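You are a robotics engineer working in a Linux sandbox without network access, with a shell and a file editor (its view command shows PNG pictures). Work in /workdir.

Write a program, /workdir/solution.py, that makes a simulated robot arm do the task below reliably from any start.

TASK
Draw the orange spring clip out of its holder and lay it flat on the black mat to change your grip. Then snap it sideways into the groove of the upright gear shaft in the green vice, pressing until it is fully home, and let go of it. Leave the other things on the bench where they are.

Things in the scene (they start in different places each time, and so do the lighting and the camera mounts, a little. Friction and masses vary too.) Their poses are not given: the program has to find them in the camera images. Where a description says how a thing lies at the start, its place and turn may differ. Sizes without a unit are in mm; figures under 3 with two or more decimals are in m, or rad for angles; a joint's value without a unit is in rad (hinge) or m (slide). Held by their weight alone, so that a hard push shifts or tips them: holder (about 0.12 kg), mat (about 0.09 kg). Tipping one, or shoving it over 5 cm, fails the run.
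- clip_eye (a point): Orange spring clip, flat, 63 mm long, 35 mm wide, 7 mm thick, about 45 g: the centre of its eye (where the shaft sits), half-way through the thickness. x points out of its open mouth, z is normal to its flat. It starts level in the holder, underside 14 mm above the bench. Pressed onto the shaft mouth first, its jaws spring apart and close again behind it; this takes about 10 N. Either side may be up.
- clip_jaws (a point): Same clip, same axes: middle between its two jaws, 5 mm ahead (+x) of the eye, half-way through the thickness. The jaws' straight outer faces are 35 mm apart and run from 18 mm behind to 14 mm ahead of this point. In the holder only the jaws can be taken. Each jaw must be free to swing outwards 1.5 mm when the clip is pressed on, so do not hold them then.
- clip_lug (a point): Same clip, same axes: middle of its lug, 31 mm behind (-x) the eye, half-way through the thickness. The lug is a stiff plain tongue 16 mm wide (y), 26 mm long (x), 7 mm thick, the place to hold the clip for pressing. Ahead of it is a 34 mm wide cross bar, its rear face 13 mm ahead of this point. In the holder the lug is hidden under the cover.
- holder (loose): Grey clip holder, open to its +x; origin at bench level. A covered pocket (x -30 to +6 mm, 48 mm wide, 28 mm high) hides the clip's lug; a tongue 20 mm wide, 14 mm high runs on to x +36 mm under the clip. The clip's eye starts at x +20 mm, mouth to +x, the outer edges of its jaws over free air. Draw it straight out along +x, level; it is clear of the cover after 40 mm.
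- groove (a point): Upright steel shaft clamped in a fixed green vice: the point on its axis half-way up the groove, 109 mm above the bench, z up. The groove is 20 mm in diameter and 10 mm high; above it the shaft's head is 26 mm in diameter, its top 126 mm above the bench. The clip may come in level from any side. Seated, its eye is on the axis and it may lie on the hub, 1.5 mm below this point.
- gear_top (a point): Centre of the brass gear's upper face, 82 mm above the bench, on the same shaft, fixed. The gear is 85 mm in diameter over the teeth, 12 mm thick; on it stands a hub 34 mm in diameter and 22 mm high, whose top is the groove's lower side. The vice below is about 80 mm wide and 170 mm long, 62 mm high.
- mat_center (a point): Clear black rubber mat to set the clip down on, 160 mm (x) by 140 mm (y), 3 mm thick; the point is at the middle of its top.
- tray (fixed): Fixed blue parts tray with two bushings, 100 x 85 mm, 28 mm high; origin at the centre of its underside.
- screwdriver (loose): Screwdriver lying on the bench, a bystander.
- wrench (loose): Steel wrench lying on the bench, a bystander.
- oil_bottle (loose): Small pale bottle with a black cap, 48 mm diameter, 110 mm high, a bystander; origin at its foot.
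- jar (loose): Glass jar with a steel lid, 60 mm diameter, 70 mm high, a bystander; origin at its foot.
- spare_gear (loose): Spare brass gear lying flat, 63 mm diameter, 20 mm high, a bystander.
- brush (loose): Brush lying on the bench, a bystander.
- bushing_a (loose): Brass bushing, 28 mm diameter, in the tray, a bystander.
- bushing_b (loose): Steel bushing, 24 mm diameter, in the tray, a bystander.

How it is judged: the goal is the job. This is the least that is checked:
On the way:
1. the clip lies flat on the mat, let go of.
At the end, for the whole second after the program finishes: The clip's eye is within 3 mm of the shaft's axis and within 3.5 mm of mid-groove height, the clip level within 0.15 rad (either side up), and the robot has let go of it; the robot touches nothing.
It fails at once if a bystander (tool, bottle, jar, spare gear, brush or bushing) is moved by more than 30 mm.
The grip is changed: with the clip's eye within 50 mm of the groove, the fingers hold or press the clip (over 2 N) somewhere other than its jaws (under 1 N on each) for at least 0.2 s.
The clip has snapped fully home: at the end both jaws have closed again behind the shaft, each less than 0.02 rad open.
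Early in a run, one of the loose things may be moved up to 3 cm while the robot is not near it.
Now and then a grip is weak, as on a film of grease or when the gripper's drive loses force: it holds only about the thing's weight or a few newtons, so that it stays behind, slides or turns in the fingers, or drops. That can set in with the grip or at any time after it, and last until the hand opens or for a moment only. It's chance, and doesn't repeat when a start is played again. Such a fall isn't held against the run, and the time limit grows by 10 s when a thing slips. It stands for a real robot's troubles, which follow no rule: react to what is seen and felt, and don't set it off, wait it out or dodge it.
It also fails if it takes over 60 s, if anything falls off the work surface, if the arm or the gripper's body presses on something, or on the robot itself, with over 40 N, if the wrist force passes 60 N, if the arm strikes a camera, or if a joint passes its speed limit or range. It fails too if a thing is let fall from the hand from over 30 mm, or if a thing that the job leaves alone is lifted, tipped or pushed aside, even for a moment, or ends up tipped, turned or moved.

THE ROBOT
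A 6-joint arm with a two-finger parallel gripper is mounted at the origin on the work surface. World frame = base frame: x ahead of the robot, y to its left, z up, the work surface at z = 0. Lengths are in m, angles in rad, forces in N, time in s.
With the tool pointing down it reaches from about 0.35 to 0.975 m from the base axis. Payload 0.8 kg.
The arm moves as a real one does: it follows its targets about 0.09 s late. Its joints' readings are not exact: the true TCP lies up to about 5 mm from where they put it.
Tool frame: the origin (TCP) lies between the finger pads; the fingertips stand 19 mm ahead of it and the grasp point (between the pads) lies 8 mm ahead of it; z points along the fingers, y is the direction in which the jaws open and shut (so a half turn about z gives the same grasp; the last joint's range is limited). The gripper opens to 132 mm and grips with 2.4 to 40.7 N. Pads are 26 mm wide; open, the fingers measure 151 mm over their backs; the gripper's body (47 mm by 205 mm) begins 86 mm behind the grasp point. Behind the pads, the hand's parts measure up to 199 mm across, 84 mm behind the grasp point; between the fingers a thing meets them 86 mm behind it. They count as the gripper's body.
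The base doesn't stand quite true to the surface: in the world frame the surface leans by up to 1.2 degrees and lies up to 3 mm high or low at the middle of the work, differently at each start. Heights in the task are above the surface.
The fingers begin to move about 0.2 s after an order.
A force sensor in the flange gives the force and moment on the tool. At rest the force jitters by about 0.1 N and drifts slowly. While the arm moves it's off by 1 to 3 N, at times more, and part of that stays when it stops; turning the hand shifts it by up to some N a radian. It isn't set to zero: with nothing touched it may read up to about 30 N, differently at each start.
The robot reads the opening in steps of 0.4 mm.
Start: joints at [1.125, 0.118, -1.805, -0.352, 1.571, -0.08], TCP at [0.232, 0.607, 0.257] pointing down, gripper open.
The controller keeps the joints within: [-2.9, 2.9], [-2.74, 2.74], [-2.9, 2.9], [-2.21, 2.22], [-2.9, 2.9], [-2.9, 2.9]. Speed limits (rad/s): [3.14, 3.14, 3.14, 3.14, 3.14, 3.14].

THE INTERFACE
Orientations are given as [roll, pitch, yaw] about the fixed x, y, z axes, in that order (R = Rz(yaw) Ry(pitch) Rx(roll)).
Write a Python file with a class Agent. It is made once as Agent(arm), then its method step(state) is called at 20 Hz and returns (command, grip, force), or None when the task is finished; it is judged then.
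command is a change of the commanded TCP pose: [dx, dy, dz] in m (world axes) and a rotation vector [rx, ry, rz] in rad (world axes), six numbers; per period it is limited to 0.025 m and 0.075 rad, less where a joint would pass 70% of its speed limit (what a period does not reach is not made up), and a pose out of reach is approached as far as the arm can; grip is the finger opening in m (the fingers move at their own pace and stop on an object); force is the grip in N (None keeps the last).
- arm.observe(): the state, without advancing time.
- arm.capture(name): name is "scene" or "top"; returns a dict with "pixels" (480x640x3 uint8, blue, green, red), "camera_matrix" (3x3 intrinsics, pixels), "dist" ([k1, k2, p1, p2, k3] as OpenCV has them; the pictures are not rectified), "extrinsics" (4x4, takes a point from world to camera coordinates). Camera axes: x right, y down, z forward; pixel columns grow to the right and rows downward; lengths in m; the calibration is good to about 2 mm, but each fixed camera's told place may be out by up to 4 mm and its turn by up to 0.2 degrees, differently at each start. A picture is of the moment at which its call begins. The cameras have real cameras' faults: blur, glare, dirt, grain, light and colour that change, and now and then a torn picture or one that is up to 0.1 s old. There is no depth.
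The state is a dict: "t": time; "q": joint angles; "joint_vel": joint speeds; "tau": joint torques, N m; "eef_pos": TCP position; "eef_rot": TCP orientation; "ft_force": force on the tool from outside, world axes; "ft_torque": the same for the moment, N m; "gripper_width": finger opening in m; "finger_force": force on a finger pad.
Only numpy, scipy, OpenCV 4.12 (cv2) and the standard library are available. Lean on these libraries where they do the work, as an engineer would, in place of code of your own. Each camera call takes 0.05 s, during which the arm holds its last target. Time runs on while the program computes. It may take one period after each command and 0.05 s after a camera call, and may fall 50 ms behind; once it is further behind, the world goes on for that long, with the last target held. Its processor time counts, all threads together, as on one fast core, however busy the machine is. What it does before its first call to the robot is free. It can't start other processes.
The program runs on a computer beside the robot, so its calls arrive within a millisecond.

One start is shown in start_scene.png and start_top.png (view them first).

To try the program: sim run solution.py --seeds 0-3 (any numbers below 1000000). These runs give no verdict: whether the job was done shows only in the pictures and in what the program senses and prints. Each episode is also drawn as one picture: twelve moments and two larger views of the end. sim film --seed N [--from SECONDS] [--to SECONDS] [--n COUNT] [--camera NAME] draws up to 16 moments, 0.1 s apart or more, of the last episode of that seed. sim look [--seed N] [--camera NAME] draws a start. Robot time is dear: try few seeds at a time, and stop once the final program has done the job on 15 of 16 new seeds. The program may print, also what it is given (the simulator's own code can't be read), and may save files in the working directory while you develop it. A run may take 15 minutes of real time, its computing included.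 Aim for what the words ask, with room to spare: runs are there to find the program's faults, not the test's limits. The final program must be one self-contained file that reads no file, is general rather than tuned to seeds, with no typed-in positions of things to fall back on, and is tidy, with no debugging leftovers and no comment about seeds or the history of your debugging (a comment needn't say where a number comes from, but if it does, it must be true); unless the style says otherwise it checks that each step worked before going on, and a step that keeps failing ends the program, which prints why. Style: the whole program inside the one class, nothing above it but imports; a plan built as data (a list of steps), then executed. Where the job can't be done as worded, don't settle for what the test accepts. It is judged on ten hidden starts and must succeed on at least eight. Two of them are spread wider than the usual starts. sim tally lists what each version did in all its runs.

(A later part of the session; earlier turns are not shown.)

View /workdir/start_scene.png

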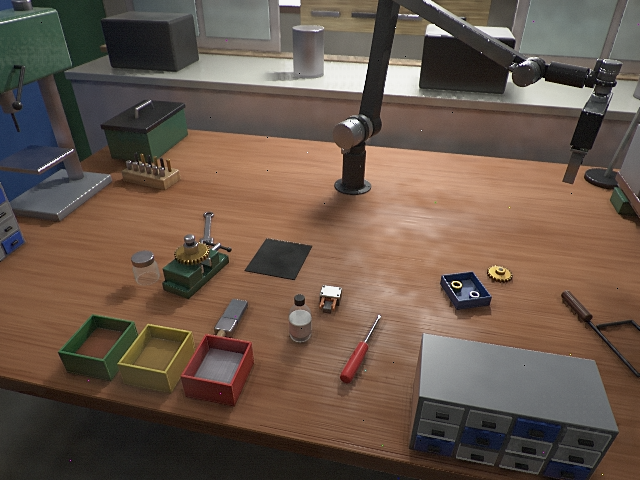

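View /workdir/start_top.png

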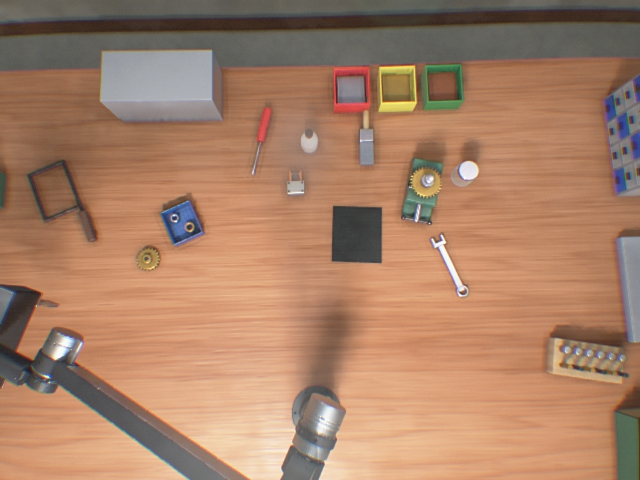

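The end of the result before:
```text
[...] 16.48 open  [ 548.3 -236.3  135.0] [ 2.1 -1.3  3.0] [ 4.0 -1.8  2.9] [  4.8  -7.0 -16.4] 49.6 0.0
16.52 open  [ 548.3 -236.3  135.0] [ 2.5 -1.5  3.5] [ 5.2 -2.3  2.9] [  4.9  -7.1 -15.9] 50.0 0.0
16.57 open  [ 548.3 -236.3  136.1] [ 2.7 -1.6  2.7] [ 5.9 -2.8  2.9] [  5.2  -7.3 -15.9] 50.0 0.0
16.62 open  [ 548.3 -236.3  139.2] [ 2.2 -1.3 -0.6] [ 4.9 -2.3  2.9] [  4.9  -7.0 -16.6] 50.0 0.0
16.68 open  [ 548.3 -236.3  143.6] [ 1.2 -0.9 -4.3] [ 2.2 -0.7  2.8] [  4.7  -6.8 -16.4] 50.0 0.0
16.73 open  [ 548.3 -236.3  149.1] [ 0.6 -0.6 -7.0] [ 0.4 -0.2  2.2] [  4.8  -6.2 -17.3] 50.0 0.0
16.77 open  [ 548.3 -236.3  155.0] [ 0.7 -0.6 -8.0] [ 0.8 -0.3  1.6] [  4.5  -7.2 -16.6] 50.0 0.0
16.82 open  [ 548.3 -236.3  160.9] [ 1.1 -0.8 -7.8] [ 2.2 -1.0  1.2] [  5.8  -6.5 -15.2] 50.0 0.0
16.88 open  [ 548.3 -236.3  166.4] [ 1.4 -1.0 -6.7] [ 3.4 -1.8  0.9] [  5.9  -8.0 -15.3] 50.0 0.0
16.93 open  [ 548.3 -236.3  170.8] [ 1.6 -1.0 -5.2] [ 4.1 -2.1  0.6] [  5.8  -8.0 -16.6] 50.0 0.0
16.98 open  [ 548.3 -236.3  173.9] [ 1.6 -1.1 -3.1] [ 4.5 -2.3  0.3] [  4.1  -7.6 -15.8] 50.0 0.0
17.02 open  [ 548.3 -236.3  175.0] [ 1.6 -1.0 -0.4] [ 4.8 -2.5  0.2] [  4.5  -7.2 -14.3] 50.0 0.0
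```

```bash
cd /workdir; cat > kin.py <<'E'
import pickle,numpy as np
from scipy.spatial.transform import Rotation as Rot
from scipy.optimize import least_squares
np.set_printoptions(precision=4,suppress=True,linewidth=200)
L=pickle.load(open('logs/exp.pkl','rb'))
Q=np.array([l[4]['q'] for l in L]);P=np.array([l[4]['eef_pos'] for l in L]);R=Rot.from_euler('xyz',[l[4]['eef_rot'] for l in L])
q0=Q[120]
def fk(x,Q):
    Q=np.atleast_2d(Q);p=np.tile(P[120],(len(Q),1));r=Rot.concatenate([R[120]]*len(Q))
    for j in range(5,-1,-1):
        w=x[6*j:6*j+3];w=w/np.linalg.norm(w);c=x[6*j+3:6*j+6]
        T=Rot.from_rotvec(np.outer(Q[:,j]-q0[j],w));p=T.apply(p-c)+c;r=T*r
    return p,r
def res(x):
    p,r=fk(x,Q);return np.r_[(p-P).ravel(),(r*R.inv()).as_rotvec().ravel(),1e-6*(x-x0)]
a=q0[0];t=np.array([-np.sin(a),np.cos(a),0]);u=np.array([np.cos(a),np.sin(a),0])
best=None
import itertools
for s in [(1,1,1),(-1,-1,-1),(-1,-1,1),(-1,1,1),(1,-1,-1)]:
    x0=np.r_[0,0,1,0,0,0,s[0]*t,0,0,.2,s[1]*t,0,0,.7,s[2]*t,P[120]+[0,0,.3],u,P[120]+[0,0,.25],0,0,-1,P[120]]
    f=least_squares(res,x0,max_nfev=60)
    if best is None or f.cost<best.cost:best=f
x=best.x;print(best.cost,q0,P[120]);print(x.reshape(6,6))
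pickle.dump((x,q0,P[120],R[120]),open('kin.pkl','wb'))
q=Q[0]
for i,l in enumerate(L[:215]):
    Rc=Rot.from_euler('xyz',l[2])
    def e(q):
        p,r=fk(x,q);return np.r_[p[0]-l[1],(r[0]*Rc.inv()).as_rotvec()]
    q=least_squares(e,q).x
    if i<10 or i>62: print('%.2f'%l[4]['t'],l[0],np.round(q*1e3).astype(int),np.round((l[4]['q']-q)*1e3,1),np.round(l[4]['tau'],2))
E
python3 kin.py
```

View /workdir/pics/film_25_0.png

```text
5.271162526841855e-13 [-0.4976  0.1266 -2.0543 -0.6101  1.5708 -0.4972] [ 0.5487 -0.2391  0.151 ]
[[-0.     -0.      1.      0.      0.      0.    ]
 [ 0.4773  0.8787  0.     -0.     -0.      0.2072]
 [-0.4773 -0.8788 -0.      0.0472 -0.0256  0.6293]
 [ 0.0025  0.0045  0.      0.4062 -0.1617  0.3634]
 [ 0.8787 -0.4773  0.      0.5487 -0.2391  0.3634]
 [ 0.      0.     -1.      0.5487 -0.2391  0.151 ]]
0.00  [ 1126   118 -1806  -353  1571   -79] [ 1.1  7.7  0.1 16.1  3.4 -0.9] [ -0.04 -12.32  14.1   -1.75  -0.     0.  ]
0.23 w [ 1126   118 -1806  -353  1571   -79] [ 1.1  7.5  0.6 15.5  3.4 -0.9] [ -0.07 -12.35  14.1   -1.74   0.    -0.  ]
0.28 w [ 1126   118 -1806  -353  1571   -79] [ 1.1  7.4  0.9 15.2  3.6 -0.9] [ -0.04 -12.36  14.11  -1.74   0.    -0.01]
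0.33 w [ 1126   118 -1806  -353  1571   -79] [ 1.1  7.8 -0.3 16.6  3.4 -0.9] [ -0.03 -12.37  14.1   -1.75  -0.    -0.  ]
0.38 w [ 1126   118 -1806  -353  1571   -79] [ 1.1  7.9 -0.6 16.9  3.5 -0.9] [ -0.05 -12.35  14.11  -1.74   0.     0.02]
0.42 w [ 1126   118 -1806  -353  1571   -79] [ 1.1  7.6  0.5 15.6  3.5 -0.9] [ -0.03 -12.35  14.1   -1.74  -0.    -0.01]
0.47 w [ 1126   118 -1806  -353  1571   -79] [ 1.2  7.5  0.9 15.2  3.5 -0.9] [ -0.03 -12.35  14.1   -1.74   0.     0.02]
0.53 w [ 1126   118 -1806  -353  1571   -79] [ 1.1  7.8 -0.2 16.4  3.5 -0.9] [ -0.06 -12.35  14.1   -1.73  -0.01  -0.  ]
0.57 w [ 1126   118 -1806  -353  1571   -79] [ 1.1  7.9 -0.6 16.8  3.5 -0.9] [ -0.05 -12.36  14.11  -1.74  -0.01   0.01]
0.62 w [ 1126   118 -1806  -353  1571   -79] [ 1.1  7.6  0.4 15.7  3.5 -0.9] [ -0.04 -12.36  14.1   -1.75  -0.01  -0.  ]
3.33 move [ -412   -27 -2138  -540  1571  -507] [ 24.3 -40.2 -34.1  11.7  -1.9   1.7] [-1.41 -4.85 14.18 -2.6  -0.03 -0.07]
3.38 move [ -427    -8 -2122  -543  1571  -506] [ 20.6 -38.3 -33.3  10.6  -2.1   0.9] [-1.43 -5.17 14.13 -2.61 -0.04 -0.08]
3.42 move [ -441    10 -2107  -546  1571  -506] [ 16.8 -36.2 -32.2   9.7  -2.1   0.1] [-1.42 -5.45 14.11 -2.61 -0.05 -0.04]
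3.48 move [ -453    26 -2093  -548  1571  -504] [ 12.6 -34.  -30.8   8.8  -2.1  -1. ] [-1.4  -5.76 14.07 -2.62 -0.02  0.01]
3.52 move [ -463    40 -2080  -549  1571  -503] [  8.2 -31.6 -29.1   8.1  -2.1  -1.9] [-1.41 -6.01 14.05 -2.59 -0.04  0.07]
3.58 move [ -472    53 -2068  -550  1571  -502] [  4.5 -28.9 -27.1   7.4  -6.7  -2. ] [-0.72 -6.34 14.   -2.61  0.    0.07]
3.62 move [ -480    64 -2058  -551  1571  -501] [  2.9 -25.8 -24.5   6.5 -10.3  -1.9] [-0.93 -6.24 14.28 -2.66  0.17  0.07]
3.67 move [ -486    74 -2049  -552  1571  -500] [  2.2 -21.8 -20.7   5.2  -3.   -1.8] [-1.4  -6.92 14.05 -2.62  0.08  0.08]
3.73 move [ -491    81 -2042  -552  1571  -499] [  1.6 -17.9 -16.5   4.2  -1.2  -1.5] [-1.44 -6.77 13.94 -2.6   0.1   0.07]
3.77 move [ -495    86 -2037  -552  1571  -498] [  0.5 -13.7 -12.2   3.3  -2.4  -1.1] [-1.16 -7.07 13.82 -2.57  0.1   0.06]
3.83 move [ -497    90 -2034  -552  1571  -498] [-0.3 -9.6 -8.1  2.9 -7.7 -0.8] [-1.28 -7.16 13.87 -2.6   0.19  0.09]
3.88 move [ -498    91 -2033  -553  1571  -498] [-1.5 -5.4 -4.1  2.5 -4.1 -0.3] [-1.07 -7.38 13.89 -2.58  0.1   0.1 ]
3.92 w [ -498    91 -2033  -553  1571  -498] [-1.5 -2.4 -1.4  2.3 -3.3  0.1] [-1.24 -7.16 14.02 -2.64  0.11  0.09]
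3.98 w [ -498    91 -2033  -553  1571  -498] [-1.3 -1.1 -0.2  2.2 -0.4  0.2] [-0.31 -7.05 14.1  -2.64  0.1   0.07]
4.03 w [ -498    91 -2033  -553  1571  -498] [-1.  -0.5  0.3  2.   2.   0.3] [ 0.17 -6.93 14.17 -2.63  0.09  0.07]
4.08 w [ -498    91 -2033  -553  1571  -498] [-0.4 -0.2  0.6  1.9  2.9  0.3] [ 0.41 -6.89 14.15 -2.61  0.04  0.06]
4.12 w [ -498    91 -2033  -553  1571  -498] [ 0.3 -0.1  0.9  1.8  2.7  0.3] [ 0.49 -6.9  14.14 -2.62 -0.05  0.09]
4.17 w [ -498    91 -2033  -553  1571  -498] [1.2 0.1 1.1 1.7 2.8 0.3] [ 0.5  -6.88 14.15 -2.62 -0.08  0.08]
4.22 w [ -498    91 -2033  -553  1571  -498] [2.2 0.2 1.2 1.6 2.7 0.4] [ 0.51 -6.87 14.16 -2.62 -0.12  0.07]
4.28 w [ -498    91 -2033  -553  1571  -498] [3.4 0.3 1.3 1.5 2.  0.3] [ 0.53 -6.89 14.15 -2.62 -0.09  0.08]
4.33 w [ -498    91 -2033  -553  1571  -498] [4.7 0.3 1.4 1.5 1.8 0.4] [ 0.53 -6.88 14.17 -2.62 -0.11  0.08]
4.38 w [ -498    91 -2033  -553  1571  -498] [6.2 0.4 1.5 1.5 1.3 0.4] [ 0.51 -6.9  14.17 -2.62 -0.1   0.09]
4.42 w [ -498    91 -2033  -553  1571  -498] [7.8 0.4 1.5 1.4 1.1 0.4] [ 0.51 -6.87 14.16 -2.64 -0.08  0.08]
4.47 w [ -498    91 -2033  -553  1571  -498] [9.5 0.4 1.6 1.4 1.  0.3] [ 0.49 -6.86 14.14 -2.62 -0.1   0.09]
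4.53 w [ -498    91 -2033  -553  1571  -498] [9.1 0.4 1.6 1.4 9.3 0.4] [ 0.53 -6.82 14.21 -2.64 -0.17  0.08]
4.58 w [ -498    91 -2033  -553  1571  -498] [ 9.2  0.4  1.5  1.4 -1.   0.4] [ 0.53 -6.82 14.21 -2.64 -0.1   0.1 ]
4.62 w [ -498    91 -2033  -553  1571  -498] [ 8.9  0.5  1.6  1.4 -8.4  0.4] [ 0.51 -6.81 14.23 -2.66 -0.03  0.09]
4.67 w [ -498    91 -2033  -553  1571  -498] [ 8.4  0.4  1.5  1.4 -4.6  0.4] [ 0.51 -6.82 14.24 -2.65 -0.07  0.06]
4.72 w [ -498    91 -2033  -553  1571  -498] [ 8.8  0.5  1.6  1.4 -2.6  0.4] [ 0.5  -6.83 14.23 -2.67 -0.06  0.08]
4.78 w [ -498    91 -2033  -553  1571  -498] [ 9.3  0.4  1.6  1.4 -0.8  0.4] [ 0.53 -6.83 14.27 -2.67 -0.05  0.05]
4.83 w [ -498    91 -2033  -553  1571  -498] [9.  0.4 1.5 1.4 4.5 0.4] [ 0.51 -6.84 14.27 -2.68 -0.05  0.08]
4.88 w [ -498    91 -2033  -553  1571  -498] [9.3 0.4 1.6 1.4 1.5 0.4] [ 0.51 -6.82 14.28 -2.7  -0.04  0.08]
4.92 down [ -498    92 -2034  -555  1571  -498] [ 8.9 -0.9  2.6  3.5  1.8  0.4] [ 0.43 -6.85 13.97 -2.64 -0.06  0.08]
4.97 down [ -498    93 -2035  -557  1571  -498] [ 9.2 -1.6  3.8  4.2  0.8  0.4] [-0.56 -6.68 13.28 -2.6  -0.09  0.08]
5.03 down [ -498    95 -2036  -560  1571  -498] [ 9.  -1.8  4.7  4.6  2.9  0.4] [-1.59 -6.75 12.48 -2.6  -0.12  0.08]
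5.08 down [ -498    96 -2037  -562  1571  -498] [ 9.1 -1.7  5.5  5.1  2.9  0.4] [-1.91 -6.96 11.65 -2.67 -0.1   0.1 ]
5.12 down [ -498    98 -2038  -565  1571  -498] [ 8.4 -1.6  6.5  5.2  2.9  0.4] [-1.83 -6.98 10.76 -2.66 -0.14  0.07]
5.17 down [ -498    99 -2039  -567  1571  -498] [ 7.2 -1.7  7.7  4.9  1.2  0.4] [-1.61 -6.9   9.72 -2.62 -0.1   0.08]
5.22 down [ -498   101 -2040  -569  1571  -498] [ 6.  -1.7  8.7  4.8  1.1  0.4] [-1.58 -6.9   8.57 -2.61 -0.09  0.08]
5.28 down [ -498   102 -2041  -572  1571  -498] [ 4.9 -1.7  9.6  5.   1.1  0.4] [-1.65 -6.96  7.3  -2.63 -0.11  0.07]
5.33 down [ -498   103 -2042  -574  1571  -498] [ 3.8 -1.6 10.5  5.   0.7  0.4] [-1.61 -7.06  6.73 -2.66 -0.11  0.07]
5.38 down [ -498   105 -2043  -577  1571  -498] [ 2.8 -1.8 10.6  4.4  0.4  0.4] [-1.54 -6.7   6.45 -2.52 -0.09  0.07]
5.42 down [ -498   106 -2044  -579  1571  -498] [ 2.  -1.9  9.7  4.6  0.5  0.4] [-1.6  -6.83  6.58 -2.54 -0.11  0.08]
5.47 down [ -498   108 -2044  -581  1571  -498] [ 1.4 -1.8  8.   5.3  0.3  0.4] [-1.62 -7.05  6.87 -2.67 -0.1   0.07]
5.53 down [ -498   109 -2045  -584  1571  -498] [ 0.8 -1.6  6.5  5.5  0.3  0.4] [-1.58 -7.2   6.96 -2.68 -0.11  0.07]
5.58 down [ -498   111 -2046  -586  1571  -498] [ 0.5 -1.7  5.7  5.3  0.2  0.4] [-1.59 -7.12  6.86 -2.66 -0.1   0.08]
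5.62 down [ -498   112 -2047  -589  1571  -498] [ 0.2 -1.7  5.2  5.   0.2  0.4] [-1.61 -7.02  6.74 -2.62 -0.11  0.08]
5.67 down [ -498   114 -2048  -591  1571  -498] [ 0.1 -1.8  4.7  4.9  0.2  0.4] [-1.59 -7.02  6.71 -2.63 -0.1   0.09]
5.72 down [ -498   115 -2049  -593  1571  -498] [-0.  -1.8  4.2  5.   0.1  0.4] [-1.61 -7.05  6.73 -2.63 -0.11  0.08]
5.78 down [ -498   117 -2050  -596  1571  -498] [-0.1 -1.8  3.9  5.1  0.1  0.4] [-1.62 -7.08  6.74 -2.63 -0.11  0.07]
5.83 down [ -498   118 -2051  -598  1571  -498] [-0.  -1.8  3.6  5.   0.1  0.4] [-1.59 -7.09  6.71 -2.63 -0.1   0.09]
5.88 down [ -498   119 -2052  -601  1571  -498] [-0.  -1.9  3.5  5.   0.1  0.4] [-1.53 -7.05  6.67 -2.61 -0.12  0.06]
5.92 down [ -498   121 -2053  -603  1571  -498] [-0.1 -1.9  3.4  5.   0.   0.4] [-1.49 -7.09  6.65 -2.62 -0.1   0.07]
5.97 down [ -498   122 -2054  -605  1571  -498] [-0.  -1.9  3.3  5.   0.   0.4] [-1.44 -7.11  6.64 -2.63 -0.1   0.08]
6.03 down [ -498   124 -2055  -608  1571  -498] [-0.  -1.9  3.2  5.   0.   0.4] [-1.41 -7.13  6.65 -2.63 -0.11  0.08]
6.08 down [ -498   126 -2056  -610  1571  -498] [-0.1 -1.9  3.1  5.   0.   0.4] [-1.34 -7.15  6.62 -2.64 -0.1   0.09]
6.12 down [ -498   127 -2056  -613  1571  -498] [-0.1 -2.   3.1  5.  -0.   0.4] [-1.28 -7.13  6.62 -2.64 -0.1   0.08]
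6.17 down [ -498   129 -2057  -615  1571  -498] [-0.  -2.   3.1  5.   0.   0.4] [-1.24 -7.14  6.59 -2.62 -0.12  0.09]
6.22 down [ -498   130 -2058  -618  1571  -498] [-0.1 -2.   3.1  5.  -0.   0.4] [-1.19 -7.15  6.6  -2.61 -0.11  0.08]
6.28 down [ -498   132 -2059  -620  1571  -498] [-0.1 -2.   3.   5.  -0.   0.4] [-1.14 -7.16  6.57 -2.62 -0.11  0.09]
6.33 down [ -498   133 -2060  -622  1571  -498] [-0.  -2.   3.   5.   0.   0.4] [-1.09 -7.18  6.57 -2.63 -0.1   0.09]
6.38 down [ -498   135 -2061  -625  1571  -498] [-0.1 -2.   3.   5.   0.   0.4] [-1.05 -7.19  6.56 -2.63 -0.11  0.09]
6.42 down [ -498   136 -2062  -627  1571  -498] [ 0.1 -2.6  4.1  2.9 -0.9 -4. ] [-0.99 -6.56  5.91 -2.24 -0.11  0.08]
6.47 down [ -498   138 -2063  -630  1571  -498] [-0.2 -3.4  4.7  2.5 -0.7 -0.5] [-0.95 -4.96  5.81 -2.19 -0.09  0.07]
6.53 down [ -498   139 -2063  -632  1571  -498] [ 0.1 -3.6  5.8  0.9 -1.1 -2.3] [-0.9  -5.34  5.17 -1.87 -0.08  0.06]
6.58 down [ -498   141 -2064  -634  1571  -498] [-0.  -4.   6.7  0.7 -0.9  0.7] [-0.88 -4.94  4.8  -1.8  -0.05  0.1 ]
6.62 w [ -498   141 -2064  -634  1571  -498] [ 0.1 -3.7  7.2  0.2 -1.1 -3.6] [-0.87 -3.7   4.2  -2.05 -0.04  0.1 ]
6.67 w [ -498   141 -2064  -634  1571  -498] [-0.  -3.4  7.5 -1.1 -0.4 -3.4] [-0.88 -3.22  4.19 -2.01 -0.05  0.06]
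6.72 w [ -498   141 -2064  -634  1571  -498] [-0.  -2.9  7.1 -2.9 -0.5 -0.6] [-0.85 -3.71  4.24 -1.91 -0.06  0.06]
6.78 w [ -498   141 -2064  -634  1571  -498] [ 0.1 -3.   7.1 -2.9 -0.5 -2.8] [-0.87 -3.84  4.26 -1.83 -0.05  0.07]
6.83 w [ -498   141 -2064  -634  1571  -498] [-0.  -3.   7.1 -2.7 -0.2 -1.9] [-0.87 -3.86  4.25 -1.84 -0.06  0.08]
6.88 w [ -498   141 -2064  -634  1571  -498] [ 0.  -3.1  7.1 -2.5 -0.3 -3.3] [-0.87 -3.87  4.27 -1.86 -0.04  0.08]
6.92 w [ -498   141 -2064  -634  1571  -498] [ 0.  -2.9  7.  -3.  -0.3 -1.5] [-0.87 -3.88  4.27 -1.85 -0.07  0.06]
6.97 w [ -498   141 -2064  -634  1571  -498] [ 0.  -3.   7.1 -2.6 -0.3 -2.7] [-0.87 -3.89  4.25 -1.85 -0.07  0.05]
7.03 w [ -498   141 -2064  -634  1571  -498] [ 0.  -3.   7.1 -2.7 -0.2 -3. ] [-0.87 -3.9   4.27 -1.85 -0.06  0.08]
7.08 w [ -498   141 -2064  -634  1571  -498] [ 0.  -2.9  7.1 -2.9 -0.3 -2. ] [-0.86 -3.89  4.24 -1.87 -0.07  0.09]
7.12 w [ -498   141 -2064  -634  1571  -498] [ 0.  -3.   7.1 -2.7 -0.3 -2.4] [-0.86 -3.89  4.25 -1.85 -0.06  0.06]
7.17 w [ -498   141 -2064  -634  1571  -498] [ 0.  -3.   7.1 -2.7 -0.2 -3.1] [-0.88 -3.9   4.27 -1.86 -0.07  0.08]
7.22 w [ -498   141 -2064  -634  1571  -498] [ 0.  -2.9  7.1 -2.8 -0.3 -2.5] [-0.87 -3.9   4.26 -1.86 -0.04  0.08]
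7.28 w [ -498   141 -2064  -634  1571  -498] [ 0.  -3.   7.1 -2.7 -0.2 -2.2] [-0.86 -3.9   4.25 -1.85 -0.06  0.08]
7.33 w [ -498   141 -2064  -634  1571  -498] [ 0.  -3.   7.1 -2.7 -0.3 -2.7] [-0.88 -3.89  4.26 -1.87 -0.05  0.08]
7.38 up [ -498   140 -2064  -633  1571  -498] [ 0.  -2.2  6.7 -4.  -0.2 -2.8] [-0.86 -4.5   4.4  -1.72 -0.05  0.08]
7.42 up [ -498   139 -2063  -632  1571  -498] [ 0.  -1.4  6.2 -5.2 -0.3 -2.6] [-0.86 -5.74  4.66 -1.39 -0.07  0.08]
7.47 up [ -498   139 -2063  -631  1571  -498] [ 0.  -0.6  5.8 -6.4 -0.3 -2.5] [-0.86 -6.81  4.94 -0.95 -0.07  0.08]
7.53 up [ -498   138 -2063  -630  1571  -498] [ 0.   0.2  5.4 -7.5 -0.3 -2.6] [-0.88 -7.79  5.18 -0.72 -0.08  0.06]
7.58 up [ -498   137 -2062  -628  1571  -498] [-0.   1.   5.2 -8.3 -0.2 -2.5] [-0.87 -8.73  5.43 -0.65 -0.06  0.07]
7.62 up [ -498   136 -2062  -627  1571  -498] [-0.   1.9  4.9 -9.1 -0.2 -2.5] [-0.85 -9.66  5.67 -0.54 -0.08  0.07]
7.67 up [ -498   136 -2061  -626  1571  -498] [-0.1  2.7  4.7 -9.9 -0.1 -2.4] [ -0.86 -10.58   5.92  -0.48  -0.07   0.07]
7.72 up [ -498   135 -2061  -625  1571  -498] [ -0.1   3.5   4.4 -10.7   0.   -2.4] [ -0.86 -11.5    6.16  -0.38  -0.06   0.08]
7.78 up [ -498   134 -2060  -624  1571  -498] [ -0.1   4.3   4.2 -11.5   0.   -2.3] [ -0.87 -12.42   6.41  -0.28  -0.05   0.07]
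7.83 up [ -498   133 -2060  -622  1571  -498] [ -0.2   5.1   3.9 -12.3   0.2  -2.3] [ -0.86 -13.32   6.68  -0.21  -0.06   0.06]
7.88 up [ -498   132 -2060  -621  1571  -498] [ -0.2   6.    3.6 -13.2   0.1  -2.2] [ -0.87 -14.24   6.94  -0.12  -0.06   0.09]
7.92 up [ -498   132 -2059  -620  1571  -498] [ -0.2   6.8   3.4 -13.9   0.2  -1.7] [ -0.87 -14.52   7.2   -0.05  -0.06   0.07]
7.97 up [ -498   131 -2059  -619  1571  -498] [ -0.3   7.3   3.  -13.9   0.2   2.6] [ -0.84 -15.05   7.27   0.08  -0.06   0.08]
8.03 up [ -498   130 -2058  -618  1571  -498] [ -0.5   6.9   2.4 -11.4   0.6   7.1] [ -0.76 -14.65   7.29   0.06  -0.07  -0.09]
8.07 open [ -498   130 -2058  -618  1571  -498] [-0.6  5.7  2.2 -7.5  0.8  8.1] [ -0.63 -14.81   7.28  -0.04  -0.08  -0.1 ]
8.12 open [ -498   130 -2058  -618  1571  -498] [-0.5  4.7  2.  -4.5  0.6  6.7] [ -0.51 -14.92   7.18  -0.14  -0.1   -0.09]
8.18 open [ -498   130 -2058  -618  1571  -498] [-0.6  3.9  1.7 -2.6  0.8  5.6] [ -0.41 -15.12   7.13  -0.2   -0.12  -0.08]
8.22 open [ -498   130 -2058  -618  1571  -498] [-0.5  3.3  1.5 -1.2  0.7  4.6] [ -0.31 -15.34   7.11  -0.26  -0.14  -0.09]
8.28 open [ -498   130 -2058  -618  1571  -498] [-0.5  2.7  1.3 -0.2 -7.   4. ] [ -0.19 -15.37   7.12  -0.32  -0.1   -0.1 ]
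8.32 open [ -498   130 -2058  -618  1571  -498] [ -1.3   2.2   1.2   0.6 -18.    3.5] [ -0.09 -15.34   7.13  -0.37   0.09  -0.11]
8.38 open [ -498   130 -2058  -618  1571  -498] [ -5.    1.7   0.9   1.5 -19.1   2.8] [  0.26 -15.2    7.18  -0.45   0.4   -0.12]
8.43 open [ -498   130 -2058  -618  1571  -498] [-12.1   1.5   0.6   3.9 -11.4   1.7] [  1.24 -15.66   7.27  -0.72   0.22  -0.08]
8.47 open [ -498   130 -2058  -618  1571  -498] [-12.1   2.   -0.    4.8 -20.7   0.2] [  2.84 -16.4    7.49  -0.8    0.48  -0.06]
8.53 open [ -498   130 -2058  -618  1571  -498] [-8.7  1.5 -1.6  8.9 17.7 -7. ] [  1.4  -16.43   7.73  -1.15  -0.15  -0.07]
8.57 open [ -498   130 -2058  -618  1571  -498] [-0.8  2.3 -3.2 12.3 -0.9 -6.4] [  1.41 -16.86   8.18  -1.55  -0.07  -0.07]
8.62 open [ -498   130 -2058  -618  1571  -498] [ 5.1  1.9 -2.  11.4  5.9 -6.5] [ -0.02 -17.26   8.74  -1.62   0.06  -0.09]
8.68 open [ -498   130 -2058  -618  1571  -498] [ 6.2  1.3 -0.2  9.4 16.2 -6.4] [  0.18 -16.22   9.06  -1.63  -0.2   -0.07]
8.72 open [ -498   130 -2058  -618  1571  -498] [ 4.8  1.1 -1.6 10.8 -4.5 -6.4] [  1.54 -17.03   9.35  -1.6    0.06  -0.07]
8.78 open [ -498   130 -2058  -618  1571  -498] [ 0.9  1.7 -2.9 12.   7.9 -6.4] [  1.54 -17.43   9.83  -1.6   -0.02  -0.07]
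8.82 dn [ -498   131 -2059  -618  1571  -498] [-1.3  0.8 -1.5 11.3  9.6 -6.4] [  1.52 -17.25  10.25  -1.7   -0.01  -0.07]
8.88 dn [ -498   132 -2059  -621  1571  -498] [-1.7 -1.1  0.5 12.  -0.7 -6.4] [  1.71 -15.77  10.17  -2.43  -0.06   0.04]
8.93 dn [ -498   134 -2061  -624  1571  -498] [-2.1 -2.9  0.4 14.5  1.1 -5.6] [  1.94 -12.89   9.75  -2.7    0.01   0.08]
8.97 dn [ -498   137 -2062  -629  1571  -498] [-2.  -5.5  0.8 16.3  7.  -4.5] [ 1.48 -9.05  9.2  -2.97 -0.09  0.08]
9.03 dn [ -498   140 -2064  -633  1571  -498] [-0.8 -8.6  3.8 13.5  7.2 -3.6] [ 1.39 -6.72  8.47 -2.61 -0.11  0.07]
9.07 dn [ -498   143 -2065  -638  1571  -498] [  0.8 -10.4   7.   10.    4.9  -2.9] [ 1.39 -5.91  7.35 -2.22 -0.08  0.07]
9.12 dn [ -498   146 -2067  -642  1571  -498] [  2.6 -10.3   7.2  11.    3.9  -2.3] [ 1.41 -6.59  6.03 -2.5  -0.1   0.08]
9.18 dn [ -498   148 -2068  -646  1571  -498] [ 4.5 -8.6  6.4 11.4  3.3 -1.8] [ 1.24 -7.77  6.91 -2.75 -0.09  0.06]
9.22 dn [ -498   150 -2069  -648  1571  -498] [ 6.6 -6.8  5.8  9.   2.5 -1.4] [ 0.64 -7.61  6.73 -2.69 -0.1   0.07]
9.28 dn [ -498   151 -2069  -649  1571  -498] [ 7.5 -4.8  5.2  5.9  7.5 -1.1] [-0.16 -7.33  6.48 -2.62 -0.16  0.09]
9.32 dn [ -498   151 -2069  -649  1571  -498] [ 6.9 -2.8  4.3  4.   1.4 -0.8] [-0.94 -7.66  6.47 -2.63 -0.1   0.09]
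9.38 dn [ -498   151 -2069  -649  1571  -498] [  6.6  -1.7   3.4   3.3 -10.3  -0.6] [-1.68 -7.55  6.66 -2.69 -0.01  0.1 ]
9.43 dn [ -498   151 -2069  -649  1571  -498] [ 5.8 -1.   2.9  2.7 -2.4 -0.4] [-1.39 -7.5   6.57 -2.67  0.1   0.07]
9.47 dn [ -498   151 -2069  -649  1571  -498] [ 5.7 -0.7  2.9  2.1  5.1 -0.2] [-1.58 -7.33  6.41 -2.63  0.05  0.08]
9.53 dn [ -498   151 -2069  -649  1571  -498] [ 6.  -0.5  2.7  1.8  3.7 -0.2] [-2.3  -7.22  6.4  -2.62  0.05  0.08]
9.57 dn [ -498   151 -2069  -649  1571  -498] [ 4.9 -0.2  2.5  1.8  4.  -0. ] [-1.65 -7.4   6.41 -2.63  0.08  0.08]
9.62 dn [ -498   151 -2069  -649  1571  -498] [ 3.9 -0.   2.2  1.8 -0.1  0.1] [-1.52 -7.33  6.49 -2.64  0.07  0.08]
9.68 dn [ -498   151 -2069  -649  1571  -498] [ 3.   0.1  2.   1.7 -2.2  0.1] [-1.55 -7.38  6.44 -2.64  0.07  0.09]
9.72 close [ -498   151 -2069  -649  1571  -498] [ 2.3  0.2  1.9  1.6 -1.8  0.2] [-1.58 -7.33  6.44 -2.62  0.06  0.08]
9.78 close [ -498   151 -2069  -649  1571  -498] [ 1.7  0.2  1.9  1.5 -1.7  0.2] [-1.64 -7.33  6.42 -2.61  0.05  0.08]
9.82 close [ -498   151 -2069  -649  1571  -498] [ 1.2  0.3  1.8  1.5 -1.5  0.2] [-1.59 -7.34  6.42 -2.62  0.06  0.07]
9.88 close [ -498   151 -2069  -649  1571  -498] [ 0.8  0.3  1.7  1.5 -1.6  0.3] [-1.6  -7.32  6.44 -2.61  0.05  0.07]
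9.93 close [ -498   151 -2069  -649  1571  -498] [ 0.5  0.3  1.7  1.5 -1.5  0.3] [-1.62 -7.35  6.41 -2.63  0.05  0.08]
9.97 close [ -498   151 -2069  -649  1571  -498] [ 0.3  0.3  1.7  1.4 -1.4  0.3] [-1.62 -7.32  6.41 -2.62  0.07  0.07]
10.03 close [ -498   151 -2069  -649  1571  -498] [ 0.2  0.3  1.7  1.4 -1.3  0.3] [-1.62 -7.33  6.41 -2.64  0.05  0.09]
10.07 close [ -498   151 -2069  -649  1571  -498] [ 0.1  0.3  1.6  1.5 -0.8  0.3] [-1.62 -7.34  6.41 -2.63  0.06  0.12]
10.12 close [ -498   151 -2069  -649  1571  -498] [ 0.3  0.3  1.3  1.6  3.5 11.1] [-1.71 -7.32  6.42 -2.68  0.07 -0.03]
10.18 close [ -498   151 -2069  -649  1571  -498] [-0.2  0.2  1.2  1.6  4.8  5.9] [-1.69 -7.32  6.39 -2.74  0.05  0.01]
10.22 close [ -498   151 -2069  -649  1571  -498] [0.2 0.4 1.5 2.2 3.9 9.5] [-1.7  -7.34  6.41 -2.76  0.06  0.01]
10.28 close [ -498   151 -2069  -649  1571  -498] [-0.   0.3  1.5  2.1  4.4  7.9] [-1.72 -7.33  6.41 -2.72  0.07  0.  ]
10.32 close [ -498   151 -2069  -649  1571  -498] [0.1 0.3 1.3 1.7 4.2 8.8] [-1.69 -7.31  6.41 -2.78  0.06  0.  ]
10.38 close [ -498   151 -2069  -649  1571  -498] [0.1 0.3 1.3 1.8 4.2 9. ] [-1.71 -7.33  6.41 -2.82  0.05  0.01]
10.43 close [ -498   151 -2069  -649  1571  -498] [0.  0.3 1.4 2.  4.4 8.9] [-1.7  -7.35  6.39 -2.81  0.07 -0.  ]
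10.47 close [ -498   151 -2069  -649  1571  -498] [0.1 0.3 1.4 1.8 4.  8.8] [-1.68 -7.34  6.42 -2.85  0.07  0.03]
10.53 close [ -498   151 -2069  -649  1571  -498] [-0.   0.3  1.3  1.7  4.5  8.8] [-1.7  -7.35  6.4  -2.78  0.08  0.  ]
10.57 close [ -498   151 -2069  -649  1571  -498] [0.2 0.3 1.3 1.7 3.9 8.8] [-1.7  -7.32  6.41 -2.82  0.04  0.01]
10.62 close [ -498   151 -2069  -649  1571  -498] [-0.   0.3  1.3  1.8  4.5  8.7] [-1.71 -7.31  6.4  -2.83  0.04  0.02]
10.68 close [ -498   151 -2069  -649  1571  -498] [0.2 0.3 1.3 1.7 4.  8.8] [-1.69 -7.33  6.42 -2.85  0.06  0.01]
10.72 close [ -498   151 -2069  -649  1571  -498] [-0.   0.3  1.3  1.7  4.5  8.7] [-1.7  -7.34  6.41 -2.85  0.06  0.01]
10.78 close [ -498   151 -2069  -649  1571  -498] [0.1 0.3 1.3 1.7 4.  8.8] [-1.72 -7.33  6.4  -2.87  0.06 -0.  ]
10.82 close [ -498   151 -2069  -649  1571  -498] [0.  0.3 1.3 1.6 4.4 8.8] [-1.71 -7.32  6.41 -2.83  0.04  0.  ]
10.88 close [ -498   151 -2069  -649  1571  -498] [0.1 0.3 1.3 1.6 4.1 8.8] [-1.72 -7.32  6.38 -2.84  0.06  0.01]
```

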